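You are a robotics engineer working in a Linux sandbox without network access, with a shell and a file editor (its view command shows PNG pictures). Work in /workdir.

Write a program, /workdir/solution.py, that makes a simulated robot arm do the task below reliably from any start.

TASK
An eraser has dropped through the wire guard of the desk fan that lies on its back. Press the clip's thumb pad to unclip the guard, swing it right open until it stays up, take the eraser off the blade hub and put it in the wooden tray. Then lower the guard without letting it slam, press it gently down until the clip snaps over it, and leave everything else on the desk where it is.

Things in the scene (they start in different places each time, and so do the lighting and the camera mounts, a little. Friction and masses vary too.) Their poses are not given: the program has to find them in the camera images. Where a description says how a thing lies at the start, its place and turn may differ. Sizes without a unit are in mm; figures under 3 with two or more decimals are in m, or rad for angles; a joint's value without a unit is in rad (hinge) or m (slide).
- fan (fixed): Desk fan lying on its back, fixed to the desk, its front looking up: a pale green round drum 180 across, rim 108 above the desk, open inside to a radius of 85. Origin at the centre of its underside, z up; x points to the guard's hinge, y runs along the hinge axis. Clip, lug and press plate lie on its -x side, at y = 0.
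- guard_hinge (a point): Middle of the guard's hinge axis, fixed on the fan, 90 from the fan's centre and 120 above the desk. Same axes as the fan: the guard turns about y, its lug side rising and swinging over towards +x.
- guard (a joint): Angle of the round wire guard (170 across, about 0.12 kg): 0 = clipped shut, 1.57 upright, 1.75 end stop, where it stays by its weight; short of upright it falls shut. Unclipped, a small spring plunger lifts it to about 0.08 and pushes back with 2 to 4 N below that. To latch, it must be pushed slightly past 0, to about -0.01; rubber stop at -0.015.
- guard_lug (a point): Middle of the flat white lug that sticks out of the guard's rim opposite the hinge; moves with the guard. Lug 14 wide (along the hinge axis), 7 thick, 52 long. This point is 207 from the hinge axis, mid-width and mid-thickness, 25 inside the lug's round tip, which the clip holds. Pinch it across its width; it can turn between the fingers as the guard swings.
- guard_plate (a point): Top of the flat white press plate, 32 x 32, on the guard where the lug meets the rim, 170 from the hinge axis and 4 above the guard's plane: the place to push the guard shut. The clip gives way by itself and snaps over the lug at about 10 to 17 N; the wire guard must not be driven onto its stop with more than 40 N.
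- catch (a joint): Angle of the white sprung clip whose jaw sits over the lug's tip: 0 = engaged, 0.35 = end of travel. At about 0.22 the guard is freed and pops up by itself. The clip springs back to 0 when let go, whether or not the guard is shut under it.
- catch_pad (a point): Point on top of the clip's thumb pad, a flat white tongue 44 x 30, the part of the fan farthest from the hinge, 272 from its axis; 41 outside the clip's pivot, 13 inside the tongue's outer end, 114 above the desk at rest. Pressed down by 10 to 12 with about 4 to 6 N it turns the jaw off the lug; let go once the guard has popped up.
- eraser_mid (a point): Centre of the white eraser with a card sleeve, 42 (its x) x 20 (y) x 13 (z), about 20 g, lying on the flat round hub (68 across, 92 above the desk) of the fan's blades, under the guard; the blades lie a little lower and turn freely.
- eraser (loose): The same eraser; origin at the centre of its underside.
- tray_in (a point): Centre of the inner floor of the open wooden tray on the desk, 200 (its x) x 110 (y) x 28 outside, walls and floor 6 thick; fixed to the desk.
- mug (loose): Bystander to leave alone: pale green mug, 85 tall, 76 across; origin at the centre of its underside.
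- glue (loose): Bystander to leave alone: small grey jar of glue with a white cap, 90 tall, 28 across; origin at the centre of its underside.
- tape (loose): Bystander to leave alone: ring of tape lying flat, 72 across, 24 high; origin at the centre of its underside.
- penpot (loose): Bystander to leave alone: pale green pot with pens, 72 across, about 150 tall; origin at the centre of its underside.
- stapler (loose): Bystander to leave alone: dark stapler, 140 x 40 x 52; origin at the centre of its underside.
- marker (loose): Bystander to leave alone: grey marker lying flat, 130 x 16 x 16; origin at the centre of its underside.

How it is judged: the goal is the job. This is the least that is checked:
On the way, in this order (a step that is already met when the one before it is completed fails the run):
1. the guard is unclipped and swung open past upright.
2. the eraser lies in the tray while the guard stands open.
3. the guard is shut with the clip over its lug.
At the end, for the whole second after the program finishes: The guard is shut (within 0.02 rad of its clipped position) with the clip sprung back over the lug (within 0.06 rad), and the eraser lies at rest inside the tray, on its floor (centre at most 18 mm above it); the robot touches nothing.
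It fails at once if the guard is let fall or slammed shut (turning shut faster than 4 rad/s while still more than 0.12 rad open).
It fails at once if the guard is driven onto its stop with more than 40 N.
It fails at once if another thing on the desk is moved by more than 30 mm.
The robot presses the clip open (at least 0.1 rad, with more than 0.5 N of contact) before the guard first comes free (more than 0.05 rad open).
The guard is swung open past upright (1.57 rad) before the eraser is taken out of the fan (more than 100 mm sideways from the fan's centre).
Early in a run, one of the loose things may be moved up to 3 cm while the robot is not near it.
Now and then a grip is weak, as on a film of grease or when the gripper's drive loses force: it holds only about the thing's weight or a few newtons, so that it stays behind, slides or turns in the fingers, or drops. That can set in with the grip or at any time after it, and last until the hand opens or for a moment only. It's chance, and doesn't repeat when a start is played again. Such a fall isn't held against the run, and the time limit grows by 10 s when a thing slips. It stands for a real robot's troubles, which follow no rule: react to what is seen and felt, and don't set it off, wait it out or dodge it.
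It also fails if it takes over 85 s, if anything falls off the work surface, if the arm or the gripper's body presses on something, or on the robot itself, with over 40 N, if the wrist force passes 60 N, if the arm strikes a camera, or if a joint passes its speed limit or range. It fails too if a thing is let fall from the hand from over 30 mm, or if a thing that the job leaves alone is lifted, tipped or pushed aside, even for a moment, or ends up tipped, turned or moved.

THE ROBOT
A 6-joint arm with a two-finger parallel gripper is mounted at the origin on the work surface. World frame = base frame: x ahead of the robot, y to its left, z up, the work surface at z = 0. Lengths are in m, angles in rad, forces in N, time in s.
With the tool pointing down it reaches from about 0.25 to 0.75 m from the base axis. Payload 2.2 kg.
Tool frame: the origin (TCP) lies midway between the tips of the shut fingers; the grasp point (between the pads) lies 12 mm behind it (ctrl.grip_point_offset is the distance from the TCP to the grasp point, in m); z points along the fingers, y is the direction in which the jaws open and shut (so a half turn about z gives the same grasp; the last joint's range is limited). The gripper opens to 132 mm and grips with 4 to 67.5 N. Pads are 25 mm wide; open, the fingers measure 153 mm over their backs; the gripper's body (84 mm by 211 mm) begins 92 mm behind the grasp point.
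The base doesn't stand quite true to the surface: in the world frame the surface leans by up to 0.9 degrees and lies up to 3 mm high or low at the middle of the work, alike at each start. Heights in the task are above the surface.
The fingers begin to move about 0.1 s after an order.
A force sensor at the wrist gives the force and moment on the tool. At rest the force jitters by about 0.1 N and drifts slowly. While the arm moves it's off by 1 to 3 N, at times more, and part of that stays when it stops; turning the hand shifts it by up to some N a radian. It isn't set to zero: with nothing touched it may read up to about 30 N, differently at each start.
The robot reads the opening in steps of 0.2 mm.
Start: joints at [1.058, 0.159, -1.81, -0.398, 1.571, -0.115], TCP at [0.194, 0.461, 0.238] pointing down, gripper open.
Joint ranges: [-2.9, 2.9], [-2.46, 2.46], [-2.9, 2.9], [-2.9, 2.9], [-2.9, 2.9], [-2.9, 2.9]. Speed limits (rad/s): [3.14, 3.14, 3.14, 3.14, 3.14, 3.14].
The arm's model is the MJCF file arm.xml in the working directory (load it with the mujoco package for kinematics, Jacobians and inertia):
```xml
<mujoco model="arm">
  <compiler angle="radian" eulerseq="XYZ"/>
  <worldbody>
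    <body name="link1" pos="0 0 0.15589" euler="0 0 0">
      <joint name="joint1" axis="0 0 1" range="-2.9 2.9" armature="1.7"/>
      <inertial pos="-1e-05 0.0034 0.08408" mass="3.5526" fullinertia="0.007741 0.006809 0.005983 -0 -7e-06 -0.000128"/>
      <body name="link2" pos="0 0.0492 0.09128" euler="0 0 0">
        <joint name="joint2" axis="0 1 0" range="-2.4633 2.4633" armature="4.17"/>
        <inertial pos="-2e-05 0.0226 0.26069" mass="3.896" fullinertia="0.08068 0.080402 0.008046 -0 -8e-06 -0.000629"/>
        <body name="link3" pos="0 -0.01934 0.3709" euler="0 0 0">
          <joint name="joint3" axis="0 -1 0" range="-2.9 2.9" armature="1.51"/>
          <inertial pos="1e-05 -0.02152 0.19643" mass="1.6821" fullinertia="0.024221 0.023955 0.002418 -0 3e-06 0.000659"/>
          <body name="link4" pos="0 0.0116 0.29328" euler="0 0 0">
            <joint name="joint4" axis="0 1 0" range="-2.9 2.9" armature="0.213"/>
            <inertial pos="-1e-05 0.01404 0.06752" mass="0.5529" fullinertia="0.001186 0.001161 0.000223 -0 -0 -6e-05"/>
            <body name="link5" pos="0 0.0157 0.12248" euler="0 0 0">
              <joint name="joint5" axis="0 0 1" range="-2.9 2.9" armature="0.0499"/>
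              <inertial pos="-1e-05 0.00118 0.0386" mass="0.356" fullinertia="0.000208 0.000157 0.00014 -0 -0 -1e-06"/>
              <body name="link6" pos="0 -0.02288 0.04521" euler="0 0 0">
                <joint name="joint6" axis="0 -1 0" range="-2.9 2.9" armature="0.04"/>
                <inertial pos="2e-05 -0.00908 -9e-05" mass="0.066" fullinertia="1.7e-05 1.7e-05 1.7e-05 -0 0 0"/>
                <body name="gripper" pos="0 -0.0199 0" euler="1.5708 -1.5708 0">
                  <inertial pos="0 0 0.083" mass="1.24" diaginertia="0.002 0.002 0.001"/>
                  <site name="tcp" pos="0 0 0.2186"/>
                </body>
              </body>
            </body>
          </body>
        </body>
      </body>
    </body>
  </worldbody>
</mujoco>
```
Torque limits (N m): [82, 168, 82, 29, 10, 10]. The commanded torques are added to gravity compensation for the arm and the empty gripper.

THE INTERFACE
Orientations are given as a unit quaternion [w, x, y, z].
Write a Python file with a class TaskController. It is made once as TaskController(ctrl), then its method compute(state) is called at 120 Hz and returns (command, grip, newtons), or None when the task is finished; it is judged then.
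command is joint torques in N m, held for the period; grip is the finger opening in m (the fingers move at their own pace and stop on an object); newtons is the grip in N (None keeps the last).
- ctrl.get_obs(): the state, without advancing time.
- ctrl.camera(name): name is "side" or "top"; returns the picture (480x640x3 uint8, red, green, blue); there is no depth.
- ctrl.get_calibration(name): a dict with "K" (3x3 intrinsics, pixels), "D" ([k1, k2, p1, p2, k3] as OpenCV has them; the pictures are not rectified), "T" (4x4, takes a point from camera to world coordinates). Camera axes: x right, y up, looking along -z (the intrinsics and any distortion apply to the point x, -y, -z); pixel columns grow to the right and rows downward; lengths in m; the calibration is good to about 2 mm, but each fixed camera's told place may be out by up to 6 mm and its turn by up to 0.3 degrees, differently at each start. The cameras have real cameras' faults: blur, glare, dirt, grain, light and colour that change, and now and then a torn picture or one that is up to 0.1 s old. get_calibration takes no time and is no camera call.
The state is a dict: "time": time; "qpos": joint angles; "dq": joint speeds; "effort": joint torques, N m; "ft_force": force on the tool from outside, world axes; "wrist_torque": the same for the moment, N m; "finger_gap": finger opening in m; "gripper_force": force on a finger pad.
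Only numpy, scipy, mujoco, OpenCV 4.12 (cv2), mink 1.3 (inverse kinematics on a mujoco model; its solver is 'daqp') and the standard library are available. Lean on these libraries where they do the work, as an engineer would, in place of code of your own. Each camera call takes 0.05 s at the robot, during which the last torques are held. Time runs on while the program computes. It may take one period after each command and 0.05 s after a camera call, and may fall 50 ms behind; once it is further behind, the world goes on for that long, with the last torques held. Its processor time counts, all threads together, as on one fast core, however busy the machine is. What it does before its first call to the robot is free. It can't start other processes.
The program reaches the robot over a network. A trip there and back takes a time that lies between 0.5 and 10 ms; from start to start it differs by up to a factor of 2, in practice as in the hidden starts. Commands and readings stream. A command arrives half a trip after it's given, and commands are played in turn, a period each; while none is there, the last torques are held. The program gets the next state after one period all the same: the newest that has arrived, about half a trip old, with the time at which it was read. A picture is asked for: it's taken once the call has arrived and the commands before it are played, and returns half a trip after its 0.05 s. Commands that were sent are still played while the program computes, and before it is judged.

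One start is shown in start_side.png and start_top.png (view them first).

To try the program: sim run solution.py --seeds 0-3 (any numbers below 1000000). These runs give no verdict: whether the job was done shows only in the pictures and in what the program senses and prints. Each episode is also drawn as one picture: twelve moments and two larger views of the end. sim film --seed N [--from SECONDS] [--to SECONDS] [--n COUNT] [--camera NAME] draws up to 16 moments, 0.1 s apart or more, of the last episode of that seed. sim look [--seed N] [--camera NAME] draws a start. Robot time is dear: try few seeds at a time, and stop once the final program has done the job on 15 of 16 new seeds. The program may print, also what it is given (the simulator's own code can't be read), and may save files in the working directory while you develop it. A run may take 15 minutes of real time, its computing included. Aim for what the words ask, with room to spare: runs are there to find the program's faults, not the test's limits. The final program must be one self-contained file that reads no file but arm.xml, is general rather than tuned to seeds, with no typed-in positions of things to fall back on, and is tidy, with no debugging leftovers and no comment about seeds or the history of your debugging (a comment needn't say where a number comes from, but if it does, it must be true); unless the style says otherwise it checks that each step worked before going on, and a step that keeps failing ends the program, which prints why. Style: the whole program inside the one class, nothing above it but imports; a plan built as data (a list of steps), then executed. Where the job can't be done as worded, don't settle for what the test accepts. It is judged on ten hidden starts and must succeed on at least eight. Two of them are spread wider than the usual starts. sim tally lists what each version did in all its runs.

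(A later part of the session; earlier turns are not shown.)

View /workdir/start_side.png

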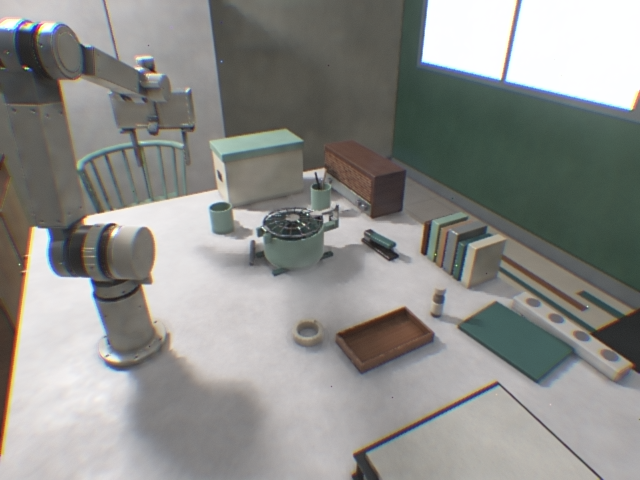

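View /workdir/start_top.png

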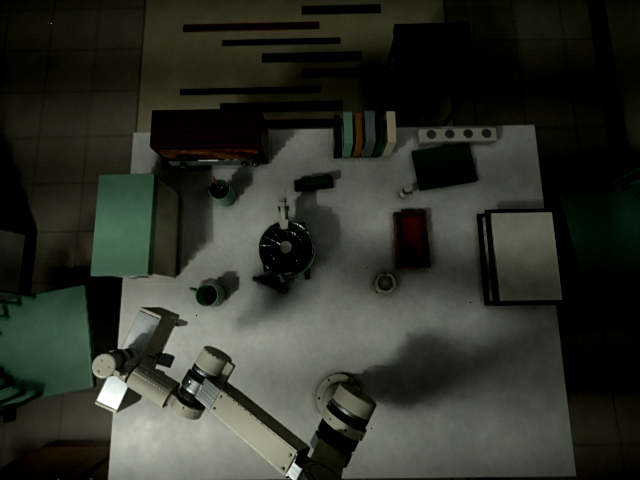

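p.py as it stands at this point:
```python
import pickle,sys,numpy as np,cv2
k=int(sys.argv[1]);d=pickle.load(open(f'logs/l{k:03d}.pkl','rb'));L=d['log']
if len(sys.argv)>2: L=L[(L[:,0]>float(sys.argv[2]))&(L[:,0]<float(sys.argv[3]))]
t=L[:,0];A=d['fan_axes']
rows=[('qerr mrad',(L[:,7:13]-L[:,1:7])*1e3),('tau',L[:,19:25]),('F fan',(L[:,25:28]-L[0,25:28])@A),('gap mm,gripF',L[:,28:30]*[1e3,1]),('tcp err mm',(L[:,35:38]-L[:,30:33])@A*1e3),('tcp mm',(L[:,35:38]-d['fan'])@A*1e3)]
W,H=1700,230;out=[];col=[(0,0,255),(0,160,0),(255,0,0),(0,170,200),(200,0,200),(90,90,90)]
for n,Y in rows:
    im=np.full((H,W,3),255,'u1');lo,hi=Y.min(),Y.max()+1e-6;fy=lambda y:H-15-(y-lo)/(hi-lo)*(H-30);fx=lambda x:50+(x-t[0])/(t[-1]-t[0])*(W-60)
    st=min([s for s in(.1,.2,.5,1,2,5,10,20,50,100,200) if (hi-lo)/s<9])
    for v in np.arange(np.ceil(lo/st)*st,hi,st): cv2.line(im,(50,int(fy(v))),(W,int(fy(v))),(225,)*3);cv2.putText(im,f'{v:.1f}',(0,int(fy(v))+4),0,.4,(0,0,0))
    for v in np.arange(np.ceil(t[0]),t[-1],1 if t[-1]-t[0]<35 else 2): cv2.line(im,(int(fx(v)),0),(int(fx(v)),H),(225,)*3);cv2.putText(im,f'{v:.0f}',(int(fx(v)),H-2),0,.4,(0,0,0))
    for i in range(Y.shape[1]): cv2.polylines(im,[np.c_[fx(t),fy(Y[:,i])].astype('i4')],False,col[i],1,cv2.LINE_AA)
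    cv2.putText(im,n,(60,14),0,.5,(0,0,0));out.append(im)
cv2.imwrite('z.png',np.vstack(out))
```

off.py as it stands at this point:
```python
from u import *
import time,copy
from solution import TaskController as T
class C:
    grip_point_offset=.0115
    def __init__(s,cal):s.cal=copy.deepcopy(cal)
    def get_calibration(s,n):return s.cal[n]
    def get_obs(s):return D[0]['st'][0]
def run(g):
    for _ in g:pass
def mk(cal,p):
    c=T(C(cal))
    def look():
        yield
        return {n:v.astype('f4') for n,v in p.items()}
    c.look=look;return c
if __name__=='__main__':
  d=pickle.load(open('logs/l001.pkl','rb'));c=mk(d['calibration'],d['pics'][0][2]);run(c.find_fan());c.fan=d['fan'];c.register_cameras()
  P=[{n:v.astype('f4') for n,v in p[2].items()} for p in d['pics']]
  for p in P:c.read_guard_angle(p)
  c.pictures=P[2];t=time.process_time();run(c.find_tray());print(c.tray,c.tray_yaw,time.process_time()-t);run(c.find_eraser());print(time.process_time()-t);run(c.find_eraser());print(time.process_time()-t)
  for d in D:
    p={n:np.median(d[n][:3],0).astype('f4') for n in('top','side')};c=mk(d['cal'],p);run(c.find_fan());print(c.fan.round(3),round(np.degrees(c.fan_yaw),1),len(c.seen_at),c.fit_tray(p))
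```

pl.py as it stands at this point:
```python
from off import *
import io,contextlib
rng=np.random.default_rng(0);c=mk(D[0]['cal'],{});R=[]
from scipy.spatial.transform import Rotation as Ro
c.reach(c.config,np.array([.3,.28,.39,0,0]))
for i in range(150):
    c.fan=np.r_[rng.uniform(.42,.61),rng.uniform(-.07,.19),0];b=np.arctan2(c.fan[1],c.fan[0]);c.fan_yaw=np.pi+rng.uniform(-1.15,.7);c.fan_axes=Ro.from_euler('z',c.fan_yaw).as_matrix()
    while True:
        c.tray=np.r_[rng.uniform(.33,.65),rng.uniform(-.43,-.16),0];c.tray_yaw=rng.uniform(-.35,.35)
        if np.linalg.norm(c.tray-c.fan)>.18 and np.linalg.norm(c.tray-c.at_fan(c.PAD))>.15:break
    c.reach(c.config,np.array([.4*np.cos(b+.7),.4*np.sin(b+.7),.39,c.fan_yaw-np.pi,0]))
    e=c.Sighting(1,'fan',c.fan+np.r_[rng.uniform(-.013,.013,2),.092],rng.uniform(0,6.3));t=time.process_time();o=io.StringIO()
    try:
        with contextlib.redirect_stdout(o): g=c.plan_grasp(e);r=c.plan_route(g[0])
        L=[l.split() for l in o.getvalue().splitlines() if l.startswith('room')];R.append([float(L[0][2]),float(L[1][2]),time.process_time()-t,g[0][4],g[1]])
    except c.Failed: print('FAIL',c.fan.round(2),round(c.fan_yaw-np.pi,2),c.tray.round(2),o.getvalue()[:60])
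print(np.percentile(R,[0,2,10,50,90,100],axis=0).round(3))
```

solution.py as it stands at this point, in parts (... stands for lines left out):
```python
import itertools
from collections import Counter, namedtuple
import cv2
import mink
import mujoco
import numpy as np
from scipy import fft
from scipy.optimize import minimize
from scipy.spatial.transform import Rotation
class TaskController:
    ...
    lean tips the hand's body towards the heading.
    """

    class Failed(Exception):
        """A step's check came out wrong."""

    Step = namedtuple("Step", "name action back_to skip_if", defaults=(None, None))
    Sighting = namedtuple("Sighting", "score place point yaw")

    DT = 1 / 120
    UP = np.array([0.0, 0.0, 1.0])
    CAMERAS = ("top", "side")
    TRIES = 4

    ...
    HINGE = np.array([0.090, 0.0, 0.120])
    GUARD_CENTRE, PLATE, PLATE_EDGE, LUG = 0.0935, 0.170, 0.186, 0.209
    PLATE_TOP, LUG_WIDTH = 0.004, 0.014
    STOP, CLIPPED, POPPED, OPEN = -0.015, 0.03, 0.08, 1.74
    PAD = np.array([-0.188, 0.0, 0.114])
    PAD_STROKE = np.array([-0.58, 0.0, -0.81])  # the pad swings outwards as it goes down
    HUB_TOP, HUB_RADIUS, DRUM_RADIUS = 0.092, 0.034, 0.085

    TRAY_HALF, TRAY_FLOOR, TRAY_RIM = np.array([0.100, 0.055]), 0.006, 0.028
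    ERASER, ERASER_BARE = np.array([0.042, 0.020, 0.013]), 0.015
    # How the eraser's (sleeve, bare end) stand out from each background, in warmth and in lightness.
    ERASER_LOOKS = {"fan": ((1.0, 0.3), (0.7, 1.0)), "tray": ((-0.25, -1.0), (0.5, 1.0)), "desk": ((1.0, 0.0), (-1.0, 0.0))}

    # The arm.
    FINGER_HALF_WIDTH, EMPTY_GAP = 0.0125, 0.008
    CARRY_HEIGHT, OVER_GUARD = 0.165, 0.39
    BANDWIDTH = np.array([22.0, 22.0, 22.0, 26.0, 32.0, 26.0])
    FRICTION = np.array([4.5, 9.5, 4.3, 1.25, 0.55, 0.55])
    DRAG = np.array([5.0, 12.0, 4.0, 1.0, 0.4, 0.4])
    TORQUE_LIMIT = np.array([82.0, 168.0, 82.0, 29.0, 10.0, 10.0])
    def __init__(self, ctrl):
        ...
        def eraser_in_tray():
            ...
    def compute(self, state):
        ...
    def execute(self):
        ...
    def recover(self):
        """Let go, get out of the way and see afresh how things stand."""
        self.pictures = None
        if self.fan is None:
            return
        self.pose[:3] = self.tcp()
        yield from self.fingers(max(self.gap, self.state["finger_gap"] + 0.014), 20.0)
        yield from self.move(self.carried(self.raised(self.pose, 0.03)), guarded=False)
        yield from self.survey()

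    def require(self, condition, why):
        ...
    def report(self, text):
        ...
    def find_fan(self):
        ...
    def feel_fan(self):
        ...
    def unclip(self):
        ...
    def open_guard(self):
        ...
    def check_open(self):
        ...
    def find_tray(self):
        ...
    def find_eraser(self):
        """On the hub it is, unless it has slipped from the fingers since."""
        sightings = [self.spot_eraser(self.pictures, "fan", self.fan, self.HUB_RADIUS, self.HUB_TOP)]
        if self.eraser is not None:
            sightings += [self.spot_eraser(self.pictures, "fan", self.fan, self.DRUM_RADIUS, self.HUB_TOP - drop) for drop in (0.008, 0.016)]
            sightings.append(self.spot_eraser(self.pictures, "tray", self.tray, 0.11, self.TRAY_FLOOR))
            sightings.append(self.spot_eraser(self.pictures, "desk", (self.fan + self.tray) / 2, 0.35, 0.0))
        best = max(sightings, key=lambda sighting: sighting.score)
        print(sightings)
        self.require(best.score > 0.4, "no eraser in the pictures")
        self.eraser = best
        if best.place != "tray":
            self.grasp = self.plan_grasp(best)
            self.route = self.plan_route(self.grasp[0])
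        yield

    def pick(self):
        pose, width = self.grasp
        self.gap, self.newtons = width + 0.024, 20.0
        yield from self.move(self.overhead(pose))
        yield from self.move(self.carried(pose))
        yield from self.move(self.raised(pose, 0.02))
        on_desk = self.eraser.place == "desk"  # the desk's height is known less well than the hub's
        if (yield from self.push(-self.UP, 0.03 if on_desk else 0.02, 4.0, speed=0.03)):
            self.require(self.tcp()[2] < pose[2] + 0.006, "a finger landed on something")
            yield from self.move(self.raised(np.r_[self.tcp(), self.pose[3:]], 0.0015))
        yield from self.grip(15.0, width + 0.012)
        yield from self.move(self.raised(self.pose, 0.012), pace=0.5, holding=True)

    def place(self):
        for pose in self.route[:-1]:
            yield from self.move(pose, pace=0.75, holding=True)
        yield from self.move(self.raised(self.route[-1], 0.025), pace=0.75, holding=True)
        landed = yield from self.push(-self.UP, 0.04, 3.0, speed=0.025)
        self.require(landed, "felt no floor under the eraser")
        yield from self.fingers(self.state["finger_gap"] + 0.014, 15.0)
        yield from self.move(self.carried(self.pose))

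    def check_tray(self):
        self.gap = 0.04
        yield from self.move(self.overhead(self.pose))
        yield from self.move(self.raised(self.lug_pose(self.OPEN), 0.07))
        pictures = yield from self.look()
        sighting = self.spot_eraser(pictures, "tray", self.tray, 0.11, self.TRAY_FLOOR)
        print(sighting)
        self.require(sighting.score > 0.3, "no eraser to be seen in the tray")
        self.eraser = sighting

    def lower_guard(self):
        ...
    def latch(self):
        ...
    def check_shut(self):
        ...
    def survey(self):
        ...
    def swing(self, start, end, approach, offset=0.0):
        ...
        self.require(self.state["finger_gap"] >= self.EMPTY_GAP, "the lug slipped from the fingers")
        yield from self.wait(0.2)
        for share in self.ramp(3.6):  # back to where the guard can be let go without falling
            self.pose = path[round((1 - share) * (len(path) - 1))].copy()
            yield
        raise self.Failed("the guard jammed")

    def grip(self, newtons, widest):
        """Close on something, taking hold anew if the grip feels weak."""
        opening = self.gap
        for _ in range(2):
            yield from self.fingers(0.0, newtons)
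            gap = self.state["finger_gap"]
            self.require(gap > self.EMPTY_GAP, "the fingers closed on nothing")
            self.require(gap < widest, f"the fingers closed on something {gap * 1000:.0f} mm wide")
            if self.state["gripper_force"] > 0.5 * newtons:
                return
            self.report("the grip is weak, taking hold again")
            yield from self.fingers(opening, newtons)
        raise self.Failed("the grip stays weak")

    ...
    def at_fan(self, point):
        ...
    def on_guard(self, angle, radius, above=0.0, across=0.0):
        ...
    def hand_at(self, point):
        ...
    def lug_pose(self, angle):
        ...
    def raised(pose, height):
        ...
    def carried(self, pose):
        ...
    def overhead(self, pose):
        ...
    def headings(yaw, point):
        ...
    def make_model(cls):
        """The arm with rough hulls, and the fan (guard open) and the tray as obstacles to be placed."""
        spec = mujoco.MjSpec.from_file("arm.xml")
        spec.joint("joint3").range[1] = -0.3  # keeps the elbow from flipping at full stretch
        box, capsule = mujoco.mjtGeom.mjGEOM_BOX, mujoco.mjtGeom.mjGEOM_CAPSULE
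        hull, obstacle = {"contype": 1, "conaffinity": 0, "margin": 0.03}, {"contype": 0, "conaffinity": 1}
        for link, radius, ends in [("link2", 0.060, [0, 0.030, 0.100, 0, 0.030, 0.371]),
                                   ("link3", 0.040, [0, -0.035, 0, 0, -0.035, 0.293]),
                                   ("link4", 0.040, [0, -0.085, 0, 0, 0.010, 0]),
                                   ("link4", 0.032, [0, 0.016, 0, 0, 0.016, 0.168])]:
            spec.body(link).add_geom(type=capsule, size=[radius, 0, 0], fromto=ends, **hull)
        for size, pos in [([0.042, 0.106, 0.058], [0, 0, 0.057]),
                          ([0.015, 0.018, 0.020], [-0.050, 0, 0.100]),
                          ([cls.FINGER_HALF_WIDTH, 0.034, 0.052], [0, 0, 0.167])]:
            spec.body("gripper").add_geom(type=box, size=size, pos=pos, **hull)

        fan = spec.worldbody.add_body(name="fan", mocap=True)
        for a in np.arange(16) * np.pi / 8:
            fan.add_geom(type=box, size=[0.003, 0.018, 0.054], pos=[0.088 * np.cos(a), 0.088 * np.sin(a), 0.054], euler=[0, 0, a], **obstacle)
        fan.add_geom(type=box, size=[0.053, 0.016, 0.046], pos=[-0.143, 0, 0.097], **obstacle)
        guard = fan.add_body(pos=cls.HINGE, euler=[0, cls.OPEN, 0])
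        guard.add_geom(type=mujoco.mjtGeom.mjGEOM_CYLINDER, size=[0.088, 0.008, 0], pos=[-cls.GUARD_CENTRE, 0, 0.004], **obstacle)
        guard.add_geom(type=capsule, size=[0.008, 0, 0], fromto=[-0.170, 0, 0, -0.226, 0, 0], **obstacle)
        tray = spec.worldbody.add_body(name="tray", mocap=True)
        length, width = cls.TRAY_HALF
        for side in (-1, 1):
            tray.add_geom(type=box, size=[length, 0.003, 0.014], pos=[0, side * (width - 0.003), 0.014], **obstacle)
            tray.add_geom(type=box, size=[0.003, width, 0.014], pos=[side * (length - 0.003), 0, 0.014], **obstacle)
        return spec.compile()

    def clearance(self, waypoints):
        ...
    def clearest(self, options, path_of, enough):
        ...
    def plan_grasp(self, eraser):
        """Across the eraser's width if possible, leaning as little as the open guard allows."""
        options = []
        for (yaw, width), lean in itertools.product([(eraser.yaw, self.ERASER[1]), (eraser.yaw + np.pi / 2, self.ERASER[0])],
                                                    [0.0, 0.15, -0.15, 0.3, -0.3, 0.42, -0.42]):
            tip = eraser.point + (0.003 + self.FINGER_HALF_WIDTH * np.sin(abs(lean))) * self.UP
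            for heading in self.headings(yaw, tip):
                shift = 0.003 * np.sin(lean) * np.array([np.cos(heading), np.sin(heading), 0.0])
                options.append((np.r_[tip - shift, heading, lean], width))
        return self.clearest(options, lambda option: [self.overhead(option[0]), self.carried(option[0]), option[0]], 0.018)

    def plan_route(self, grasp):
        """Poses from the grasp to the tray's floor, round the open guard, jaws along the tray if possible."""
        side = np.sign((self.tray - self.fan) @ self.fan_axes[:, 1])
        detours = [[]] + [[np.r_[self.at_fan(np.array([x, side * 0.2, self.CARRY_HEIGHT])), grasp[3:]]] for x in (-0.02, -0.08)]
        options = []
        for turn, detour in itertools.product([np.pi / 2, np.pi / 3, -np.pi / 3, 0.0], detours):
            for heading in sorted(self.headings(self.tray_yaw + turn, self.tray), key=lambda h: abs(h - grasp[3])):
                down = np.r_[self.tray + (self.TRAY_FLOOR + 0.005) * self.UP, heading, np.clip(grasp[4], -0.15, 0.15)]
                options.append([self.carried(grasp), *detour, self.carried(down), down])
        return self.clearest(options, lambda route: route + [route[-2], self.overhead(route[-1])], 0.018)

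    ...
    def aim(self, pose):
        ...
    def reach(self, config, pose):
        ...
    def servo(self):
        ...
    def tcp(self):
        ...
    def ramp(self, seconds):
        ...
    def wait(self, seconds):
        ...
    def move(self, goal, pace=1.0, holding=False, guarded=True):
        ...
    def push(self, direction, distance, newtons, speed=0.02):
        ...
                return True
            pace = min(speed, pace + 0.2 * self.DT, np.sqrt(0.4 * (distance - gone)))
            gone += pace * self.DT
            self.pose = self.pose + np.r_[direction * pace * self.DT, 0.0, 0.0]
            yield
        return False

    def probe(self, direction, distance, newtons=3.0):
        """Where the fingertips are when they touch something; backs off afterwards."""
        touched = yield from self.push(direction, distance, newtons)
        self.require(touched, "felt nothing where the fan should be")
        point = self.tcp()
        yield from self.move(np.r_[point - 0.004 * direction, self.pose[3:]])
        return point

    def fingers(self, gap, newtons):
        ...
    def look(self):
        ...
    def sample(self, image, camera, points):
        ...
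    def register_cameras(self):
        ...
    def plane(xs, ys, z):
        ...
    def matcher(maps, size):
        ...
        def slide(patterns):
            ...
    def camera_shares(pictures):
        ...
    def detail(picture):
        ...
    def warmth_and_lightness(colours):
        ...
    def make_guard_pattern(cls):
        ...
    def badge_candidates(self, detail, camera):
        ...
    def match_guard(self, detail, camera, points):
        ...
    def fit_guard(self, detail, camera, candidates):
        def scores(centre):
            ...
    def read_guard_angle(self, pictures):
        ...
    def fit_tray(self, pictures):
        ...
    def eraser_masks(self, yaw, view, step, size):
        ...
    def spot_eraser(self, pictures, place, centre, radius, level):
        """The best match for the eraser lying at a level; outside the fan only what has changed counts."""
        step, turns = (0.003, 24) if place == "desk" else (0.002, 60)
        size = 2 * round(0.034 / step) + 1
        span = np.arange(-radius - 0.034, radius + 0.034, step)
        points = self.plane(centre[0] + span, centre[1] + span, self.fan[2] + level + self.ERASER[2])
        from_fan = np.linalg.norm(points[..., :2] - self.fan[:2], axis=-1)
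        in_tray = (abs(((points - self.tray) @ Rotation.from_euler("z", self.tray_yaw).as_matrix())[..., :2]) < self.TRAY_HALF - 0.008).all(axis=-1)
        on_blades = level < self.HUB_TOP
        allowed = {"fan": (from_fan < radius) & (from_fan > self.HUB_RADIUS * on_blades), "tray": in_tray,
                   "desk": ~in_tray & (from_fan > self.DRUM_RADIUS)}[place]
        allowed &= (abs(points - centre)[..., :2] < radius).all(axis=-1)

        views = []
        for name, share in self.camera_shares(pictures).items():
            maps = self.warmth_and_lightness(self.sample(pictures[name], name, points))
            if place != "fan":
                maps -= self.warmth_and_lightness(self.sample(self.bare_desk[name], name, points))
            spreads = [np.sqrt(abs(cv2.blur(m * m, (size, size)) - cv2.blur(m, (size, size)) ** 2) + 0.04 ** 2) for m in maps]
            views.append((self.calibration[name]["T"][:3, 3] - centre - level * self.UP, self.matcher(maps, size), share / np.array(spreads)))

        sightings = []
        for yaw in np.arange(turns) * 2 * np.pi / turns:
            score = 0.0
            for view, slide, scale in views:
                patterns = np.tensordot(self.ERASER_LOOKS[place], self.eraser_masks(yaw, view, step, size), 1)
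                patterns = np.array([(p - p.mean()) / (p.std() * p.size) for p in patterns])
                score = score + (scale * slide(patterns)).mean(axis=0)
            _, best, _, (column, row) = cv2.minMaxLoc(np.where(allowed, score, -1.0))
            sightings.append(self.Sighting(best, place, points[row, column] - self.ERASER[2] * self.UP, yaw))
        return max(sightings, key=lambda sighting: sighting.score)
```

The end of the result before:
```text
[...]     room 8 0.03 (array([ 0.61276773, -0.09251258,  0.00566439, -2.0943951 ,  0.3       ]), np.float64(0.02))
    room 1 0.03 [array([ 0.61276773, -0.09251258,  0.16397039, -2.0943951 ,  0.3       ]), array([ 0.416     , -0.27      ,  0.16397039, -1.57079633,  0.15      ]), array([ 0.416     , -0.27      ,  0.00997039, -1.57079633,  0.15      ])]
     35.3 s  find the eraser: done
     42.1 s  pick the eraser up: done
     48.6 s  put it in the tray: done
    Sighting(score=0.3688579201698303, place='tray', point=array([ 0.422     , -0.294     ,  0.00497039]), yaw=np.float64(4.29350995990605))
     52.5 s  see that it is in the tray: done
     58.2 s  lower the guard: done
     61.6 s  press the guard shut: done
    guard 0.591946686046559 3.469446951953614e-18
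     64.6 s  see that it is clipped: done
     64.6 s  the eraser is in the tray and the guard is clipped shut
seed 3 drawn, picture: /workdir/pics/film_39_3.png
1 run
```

```bash
cd /workdir; python p.py 11 33 53; cat > e3.py <<'E'
from off import *
import sys
ims=[]
for k in sys.argv[1:]:
  d=pickle.load(open(f'logs/l{int(k):03d}.pkl','rb'));c=mk(d['calibration'],{})
  for n in('fan','fan_yaw','fan_axes','tray','tray_yaw','seen_at'):setattr(c,n,d[n])
  P=[{n:v.astype('f4') for n,v in p[2].items()} for p in d['pics']];c.bare_desk=P[1]
  s=c.spot_eraser(P[2],'desk',(c.tray+c.fan)/2,.35,0);print(s);row=[];R=.07;ctr=s.point
  for p in(P[2],P[1]):
    for n in('top','side'):
      g=np.linspace(-R,R,300);im=samp(p[n],c.calibration[n],grid(ctr,0,g,g,s.point[2]+.013),cv2.INTER_CUBIC).clip(0);im=(255*(im/im.max())**.7).astype('u1')[...,::-1].copy();f=150/R
      cv2.polylines(im,[cv2.boxPoints((tuple((s.point-ctr)[:2]*f+150),(.042*f,.02*f),np.degrees(s.yaw))).round().astype(int)],True,(255,0,0));row.append(im)
  ims.append(np.hstack(row))
cv2.imwrite('zz.png',tile(ims,1))
E
python e3.py 11
```

View /workdir/z.png

View /workdir/zz.png

```text
Sighting(score=0.5495908856391907, place='desk', point=array([ 0.61232445, -0.09328036, -0.00102961]), yaw=np.float64(1.0471975511965976))
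```

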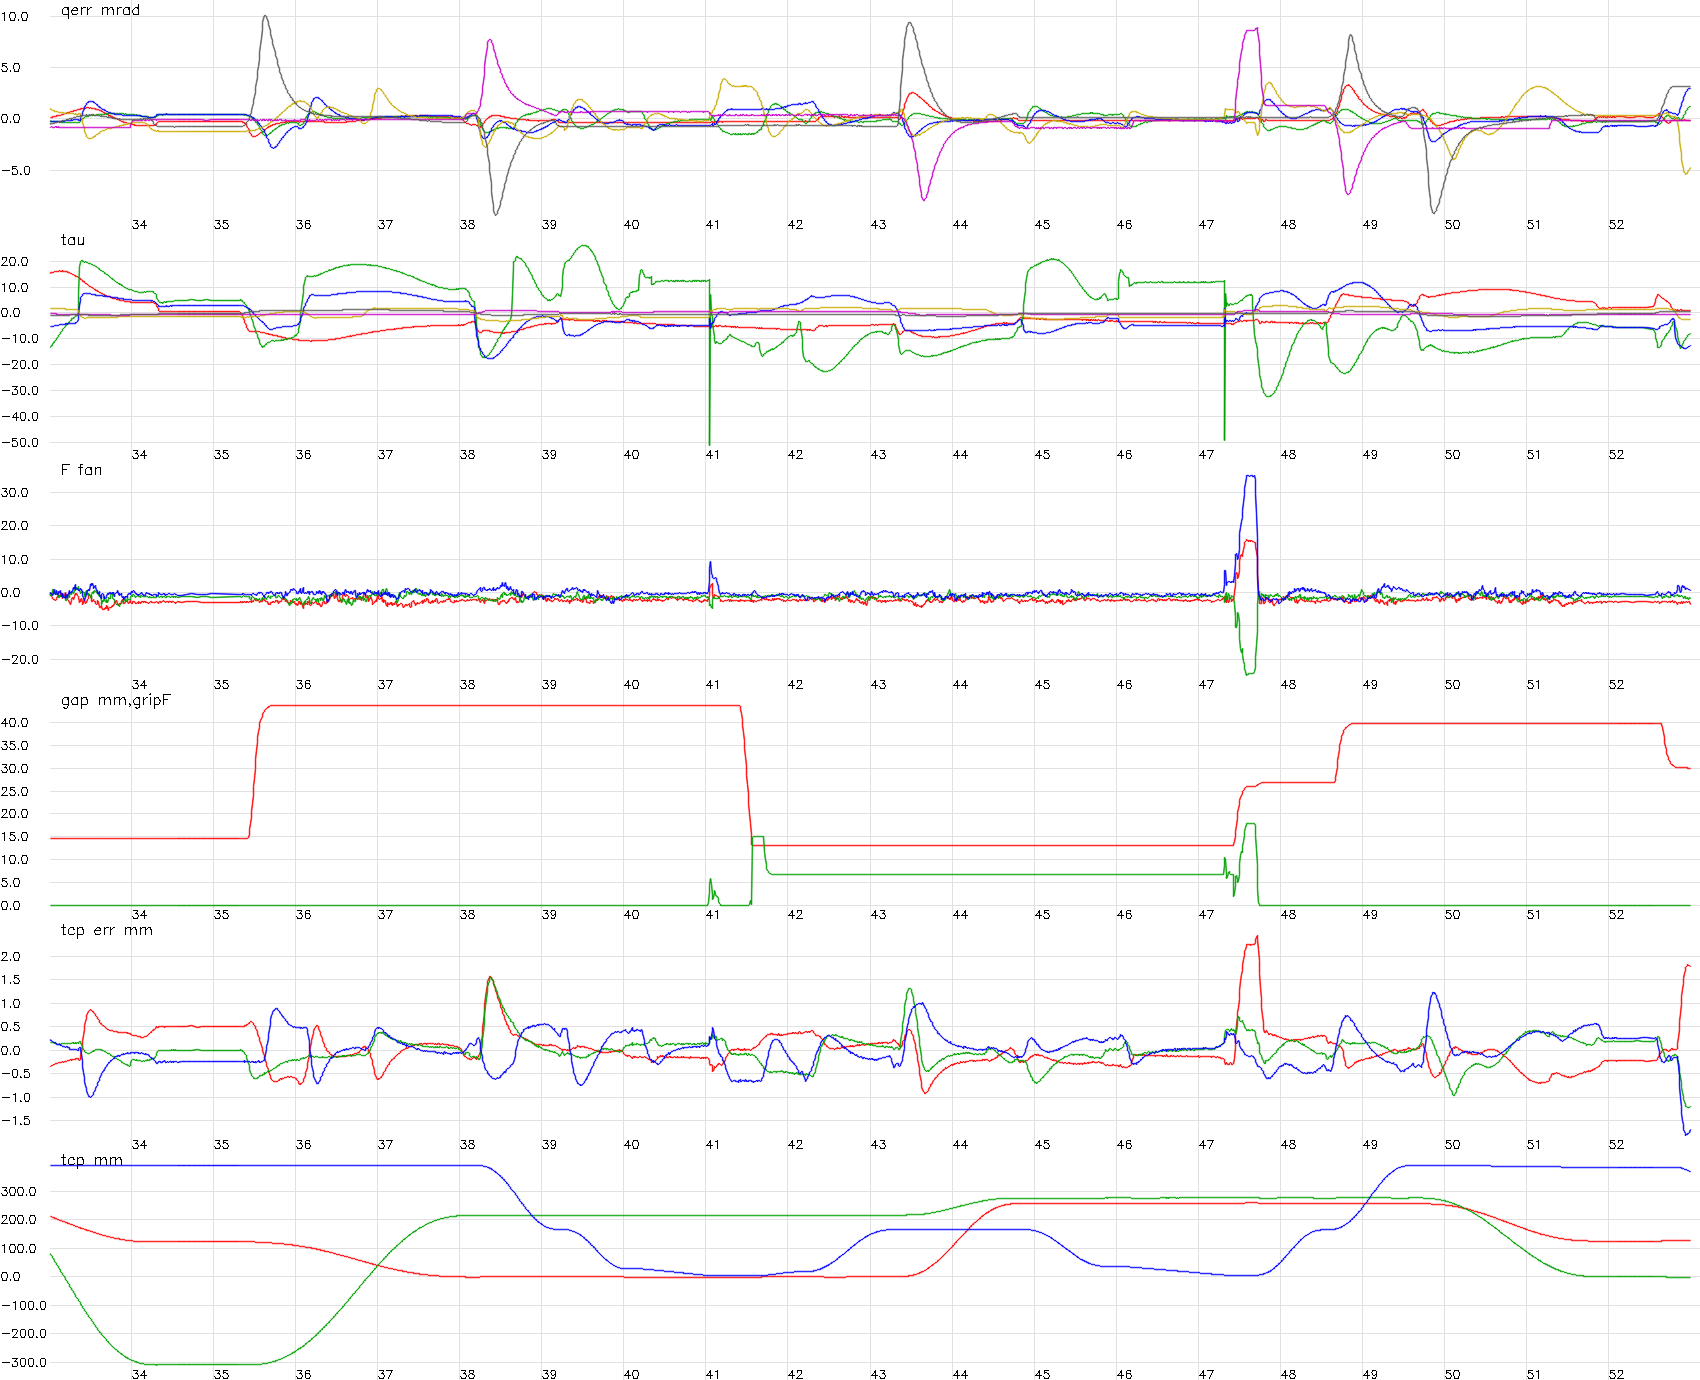

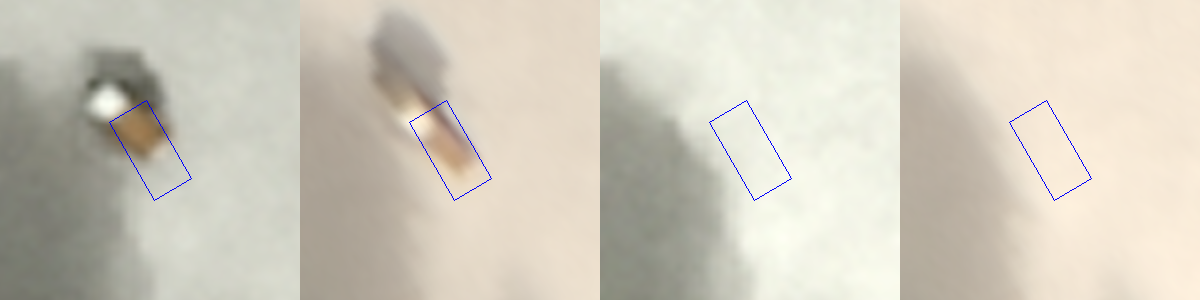

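```bash
cd /workdir; python - <<'E'
exec(open('ed.py').read())
# release clear of the floor
rep('''        landed = yield from self.push(-self.UP, 0.04, 3.0, speed=0.025)
        self.require(landed, "felt no floor under the eraser")
        yield from self.fingers(self.state["finger_gap"] + 0.014, 15.0)
''','''        landed = yield from self.push(-self.UP, 0.04, 4.0, speed=0.025)
        self.require(landed, "felt no floor under the eraser")
        yield from self.let_go()
''')
rep('''        self.pose[:3] = self.tcp()
        yield from self.fingers(max(self.gap, self.state["finger_gap"] + 0.014), 20.0)
''','''        if self.gap == 0.0 and self.state["finger_gap"] > self.EMPTY_GAP:
            yield from self.let_go()
''')
rep('''    def grip(self''','''    def let_go(self):
        """Lift a little first: fingers that press on a surface jam when they open."""
        yield from self.move(self.raised(np.r_[self.tcp(), self.pose[3:]], 0.002), guarded=False)
        yield from self.fingers(self.state["finger_gap"] + 0.014, 15.0)

    def grip(self''')
rep("self.pose[3:]], 0.0015))","self.pose[3:]], 0.002))")
rep("def probe(self, direction, distance, newtons=3.0)","def probe(self, direction, distance, newtons=4.0)")
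# sightings
rep('''"desk": ((1.0, 0.0), (-1.0, 0.0))}
''','''"desk": ((1.0, 0.0), (-1.0, 0.2))}
    LEAST_MATCH = {"fan": 0.4, "tray": 0.25, "desk": 0.42}
''')
rep('"score place point yaw"','"margin place point yaw"')
rep("self.Sighting(best, place,","self.Sighting(best - self.LEAST_MATCH[place], place,")
s=s.replace("sighting.score)","sighting.margin)")
rep("best.score > 0.4","best.margin > 0");rep("sighting.score > 0.3","sighting.margin > 0")
rep('''        """On the hub it is, unless it has slipped from the fingers since."""
''','''        """Look on the hub and the blades and, once it has been handled, in the tray and on the desk too."""
''')
rep('''        if self.eraser is not None:
            sightings += [self.spot_eraser(self.pictures, "fan", self.fan, self.DRUM_RADIUS, self.HUB_TOP - drop) for drop in (0.008, 0.016)]
''','''        sightings += [self.spot_eraser(self.pictures, "fan", self.fan, self.DRUM_RADIUS, self.HUB_TOP - drop) for drop in (0.008, 0.016)]
        if self.eraser is not None:
''')
rep('''        options = []
        for (yaw, width), lean in itertools.product([(eraser.yaw, self.ERASER[1]), (eraser.yaw + np.pi / 2, self.ERASER[0])],
                                                    [0.0, 0.15, -0.15, 0.3, -0.3, 0.42, -0.42]):
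            tip = eraser.point + (''','''        point, spare = eraser.point, 0.024
        if eraser.place == "desk":  # white on white: only the sleeve's place is sure, and its turn roughly
            point = point - self.ERASER_BARE / 2 * np.array([np.cos(eraser.yaw), np.sin(eraser.yaw), 0.0])
            spare = 0.04
        ways = [(eraser.yaw, self.ERASER[1] + spare), (eraser.yaw + np.pi / 2, self.ERASER[0] + spare)]
        options = []
        for (yaw, opening), lean in itertools.product(ways, [0.0, 0.15, -0.15, 0.3, -0.3, 0.42, -0.42]):
            tip = point + (''')
rep('''                shift = 0.003 * np.sin(lean) * np.array([np.cos(heading), np.sin(heading), 0.0])
                options.append((np.r_[tip - shift, heading, lean], width))''','''                options.append((np.r_[tip, heading, lean], opening))''')
rep('''        pose, width = self.grasp
        self.gap, self.newtons = width + 0.024, 20.0''','''        pose, opening = self.grasp
        self.gap, self.newtons = opening, 20.0''')
rep("self.grip(15.0, width + 0.012)","self.grip(15.0, opening - 0.006)")
rep("[cls.FINGER_HALF_WIDTH, 0.034, 0.052]","[cls.FINGER_HALF_WIDTH, 0.040, 0.052]")
a=s.index("        detours = [[]]");b=s.index("        return self.clearest(options, lambda route")
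s=s[:a]+'''        beside = [self.at_fan(np.array([x, side * 0.2, self.CARRY_HEIGHT])) for x in (-0.02, -0.08, 0.03)]
        low, high = [], []
        for turn in (np.pi / 2, np.pi / 3, -np.pi / 3, 0.0):
            for heading in sorted(self.headings(self.tray_yaw + turn, self.tray), key=lambda h: abs(h - grasp[3])):
                down = np.r_[self.tray + (self.TRAY_FLOOR + 0.005) * self.UP, heading, np.clip(grasp[4], -0.15, 0.15)]
                first, last = [self.carried(grasp)], [self.carried(down), down]
                low += [first + last] + [first + [np.r_[point, grasp[3], down[4]]] + last for point in beside]
                high.append(first + [self.overhead(grasp), self.overhead(down)] + last)
        options = low + high
'''+s[b:]
rep("round the open guard, jaws along the tray if possible","round the open guard or else over it, jaws along the tray if possible")
save()
E
OMP_NUM_THREADS=1 python pl.py; f() { cut -c1-1000 | sed 's/np.float64//g; s/Sighting//g; s/\([0-9]\.[0-9][0-9][0-9]\)[0-9]*/\1/g' | grep -v "done$"; };  ./goi 13 "{'place':0.5}" | f; ./goi 5 "{'place':1.65}" | f;  ./goi 6 "{'place':2.3}" | f
```

```text
[[ 0.012  0.013  0.017 -0.15   0.044]
 [ 0.018  0.019  0.019  0.     0.044]
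 [ 0.019  0.021  0.033  0.     0.044]
 [ 0.025  0.03   0.095  0.3    0.044]
 [ 0.03   0.03   0.213  0.42   0.066]
 [ 0.03   0.03   1.077  0.42   0.066]]
seed 13: ran (40.38 s, 1.87 s of it while the program computed)
  peaks (forces smoothed over 0.04 s; joint_speed as a share of its limit): {'wrist_N': 13.77, 'joint_speed': 0.42}
  printed:
    guard 0.081 -0.02
    [(margin=0.327, place='fan', point=array([0.507, 0.124, 0.090]), yaw=(3.141)), (margin=-0.093, place='fan', point=array([0.528, 0.137, 0.082]), yaw=(0.733)), (margin=-0.082, place='fan', point=array([0.518, 0.155, 0.074]), yaw=(3.141))]
    room 4 0.03 (array([5.071e-01, 1.248e-01, 9.751e-02, 2.498e-16,
           3.000e-01]), (0.044))
    room 1 0.03 [array([5.071e-01, 1.248e-01, 1.638e-01, 2.498e-16,
           3.000e-01]), array([ 0.632     , -0.214     ,  0.163, -1.396 ,  0.15      ]), array([ 0.632     , -0.214     ,  0.009, -1.396 ,  0.15      ])]
    INJECT 27.116 [0.507 0.125 0.157]
     29.4 s  put it in the tray: failed, the eraser slipped from the fingers
    guard 0.052 -0.015
    log 12
    [(margin=-0.114, place='fan', point=array([0.503, 0.140, 0.090]), yaw=(5.445)), (margin=-0.162, place='fan', point=array([0.518, 0.061, 0.082]), yaw=(4.502)), (margin=-0.097, place='fan', point=array([0.510, 0.159, 0.074]), yaw=(5.235)), (margin=-0.077, place='tray', point=array([ 0.66      , -0.194     ,  0.004]), yaw=(4.502)), (margin=-0.238, place='desk', point=array([ 0.578,  0.215, -0.001]), yaw=(2.094))]
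     33.5 s  find the eraser: failed, no eraser in the pictures
    guard 0.053 -0.015
    [(margin=-0.099, place='fan', point=array([0.501, 0.120, 0.090]), yaw=(2.303)), (margin=-0.163, place='fan', point=array([0.518, 0.061, 0.082]), yaw=(4.502)), (margin=-0.101, place='fan', point=array([0.520, 0.063, 0.074]), yaw=(4.502)), (margin=-0.121, place='tray', point=array([ 0.586     , -0.266     ,  0.004]), yaw=(1.675)), (margin=-0.159, place='desk', point=array([ 0.530,  0.221, -0.001]), yaw=(0.0))]
     35.3 s  find the eraser: failed, no eraser in the pictures
    guard 0.052 -0.02
    [(margin=-0.092, place='fan', point=array([0.501, 0.130, 0.090]), yaw=(6.178)), (margin=-0.154, place='fan', point=array([0.518, 0.061, 0.082]), yaw=(4.502)), (margin=-0.091, place='fan', point=array([0.520, 0.063, 0.074]), yaw=(4.607)), (margin=-0.083, place='tray', point=array([ 0.596     , -0.258     ,  0.004]), yaw=(2.932)), (margin=-0.225, place='desk', point=array([ 0.578,  0.215, -0.001]), yaw=(2.356))]
     37.1 s  find the eraser: failed, no eraser in the pictures
    guard 0.051 -0.015
    [(margin=-0.092, place='fan', point=array([0.501, 0.138, 0.090]), yaw=(5.026)), (margin=-0.155, place='fan', point=array([0.518, 0.061, 0.082]), yaw=(4.502)), (margin=-0.089, place='fan', point=array([0.516, 0.067, 0.074]), yaw=(3.769)), (margin=-0.115, place='tray', point=array([ 0.562     , -0.21      ,  0.004]), yaw=(4.293)), (margin=-0.233, place='desk', point=array([ 0.725, -0.210, -0.001]), yaw=(6.021))]
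     38.8 s  find the eraser: failed, no eraser in the pictures
     38.8 s  giving up: could not find the eraser in 4 tries
seed 13 drawn, picture: /workdir/pics/film_40_13.png
1 run
seed 5: ran (63.02 s, 1.0 s of it while the program computed)
  peaks (forces smoothed over 0.04 s; joint_speed as a share of its limit): {'wrist_N': 16.13, 'joint_speed': 0.76}
  printed:
    guard 0.059 0.015
    [(margin=0.344, place='fan', point=array([ 0.528, -0.008 ,  0.090]), yaw=(3.351)), (margin=0.087, place='fan', point=array([0.547, 0.002 , 0.082]), yaw=(0.523)), (margin=0.047, place='fan', point=array([0.547, 0.002 , 0.074]), yaw=(1.361))]
    room 4 0.026 (array([ 0.528, -0.008 ,  0.097,  0.209,  0.3       ]), (0.044))
    room 1 0.03 [array([ 0.528, -0.008 ,  0.163,  0.209,  0.3       ]), array([ 0.548     , -0.326     ,  0.163,  1.396 ,  0.15      ]), array([ 0.548     , -0.326     ,  0.009,  1.396 ,  0.15      ])]
    INJECT 28.266 [ 0.538 -0.175  0.164]
     29.2 s  put it in the tray: failed, the eraser slipped from the fingers
    guard 0.061 0.015
    log 13
    [(margin=0.026, place='fan', point=array([ 0.524, -0.018 ,  0.090]), yaw=(2.199)), (margin=-0.049, place='fan', point=array([0.547, 0.002 , 0.082]), yaw=(0.314)), (margin=0.017, place='fan', point=array([0.545, 0.006 , 0.074]), yaw=(6.178)), (margin=-0.173, place='tray', point=array([ 0.626     , -0.322     ,  0.004]), yaw=(5.235)), (margin=0.289, place='desk', point=array([ 0.601, -0.151 , -0.001]), yaw=(0.785))]
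    room 18 0.03 (array([ 0.595, -0.156 ,  0.005, -0.785,  0.3       ]), (0.082))
    room 1 0.03 [array([ 0.595, -0.156 ,  0.163, -0.785,  0.3       ]), array([ 0.548     , -0.326     ,  0.163, -1.745,  0.15      ]), array([ 0.548     , -0.326     ,  0.009, -1.745,  0.15      ])]
    (margin=0.340, place='tray', point=array([ 0.546     , -0.324     ,  0.004]), yaw=(6.073))
    guard 0.502 3.469e-18
     61.7 s  the eraser is in the tray and the guard is clipped shut
seed 5 drawn, picture: /workdir/pics/film_41_5.png
1 run
seed 6: ran (41.17 s, 2.21 s of it while the program computed)
  peaks (forces smoothed over 0.04 s; joint_speed as a share of its limit): {'wrist_N': 10.95, 'joint_speed': 0.58}
  printed:
    guard 0.068 0.155
    [(margin=0.341, place='fan', point=array([0.491, 0.126, 0.090]), yaw=(5.235)), (margin=-0.143, place='fan', point=array([0.496, 0.161, 0.082]), yaw=(4.502)), (margin=-0.063, place='fan', point=array([0.504, 0.159, 0.074]), yaw=(5.026))]
    room 20 0.03 (array([0.491, 0.126, 0.098, 0.523, 0.42      ]), (0.066))
    room 1 0.03 [array([0.491, 0.126, 0.163, 0.523, 0.42      ]), array([ 0.388     , -0.31      ,  0.163, -1.396 ,  0.15      ]), array([ 0.388     , -0.31      ,  0.009, -1.396 ,  0.15      ])]
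    INJECT 28.716 [ 0.425 -0.151  0.164]
     29.9 s  put it in the tray: failed, the eraser slipped from the fingers
    guard 0.066 0.155
    log 14
    [(margin=-0.220, place='fan', point=array([0.475, 0.144, 0.090]), yaw=(5.340)), (margin=-0.157, place='fan', point=array([0.570, 0.089, 0.082]), yaw=(1.151)), (margin=-0.150, place='fan', point=array([0.478, 0.069, 0.074]), yaw=(2.932)), (margin=-0.019, place='tray', point=array([ 0.32      , -0.36      ,  0.004]), yaw=(5.654)), (margin=0.182, place='desk', point=array([ 0.432, -0.238, -0.001]), yaw=(4.974))]
    room 14 -0.000 (array([ 0.430, -0.231,  0.006, -1.308, -0.42      ]), (0.06))
     34.0 s  find the eraser: failed, no room for the hand
    guard 0.067 0.155
    [(margin=-0.215, place='fan', point=array([0.477, 0.142, 0.090]), yaw=(5.340)), (margin=-0.166, place='fan', point=array([0.570, 0.087, 0.082]), yaw=(1.151)), (margin=-0.144, place='fan', point=array([0.478, 0.067, 0.074]), yaw=(2.932)), (margin=-0.061, place='tray', point=array([ 0.446     , -0.258     ,  0.004]), yaw=(3.141)), (margin=0.181, place='desk', point=array([ 0.432, -0.238, -0.001]), yaw=(4.974))]
    room 14 -0.000 (array([ 0.430, -0.231,  0.006, -1.308, -0.42      ]), (0.06))
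     36.0 s  find the eraser: failed, no room for the hand
    guard 0.064 0.155
    [(margin=-0.215, place='fan', point=array([0.477, 0.144, 0.090]), yaw=(5.235)), (margin=-0.170, place='fan', point=array([0.570, 0.087, 0.082]), yaw=(1.151)), (margin=-0.148, place='fan', point=array([0.478, 0.067, 0.074]), yaw=(2.932)), (margin=-0.038, place='tray', point=array([ 0.436     , -0.26      ,  0.004]), yaw=(0.0)), (margin=0.178, place='desk', point=array([ 0.432, -0.238, -0.001]), yaw=(4.974))]
    room 14 -0.000 (array([ 0.430, -0.231,  0.006, -1.308, -0.42      ]), (0.06))
     37.7 s  find the eraser: failed, no room for the hand
    guard 0.063 0.155
    [(margin=-0.210, place='fan', point=array([0.477, 0.142, 0.090]), yaw=(5.340)), (margin=-0.148, place='fan', point=array([0.570, 0.089, 0.082]), yaw=(1.151)), (margin=-0.149, place='fan', point=array([0.478, 0.067, 0.074]), yaw=(2.932)), (margin=-0.059, place='tray', point=array([ 0.428     , -0.26      ,  0.004]), yaw=(0.0)), (margin=0.175, place='desk', point=array([ 0.438, -0.229, -0.001]), yaw=(0.261))]
    room 14 -0.000 (array([ 0.431, -0.231,  0.006, -1.308, -0.42      ]), (0.082))
     39.5 s  find the eraser: failed, no room for the hand
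     39.5 s  giving up: could not find the eraser in 4 tries
seed 6 drawn, picture: /workdir/pics/film_42_6.png
1 run
```

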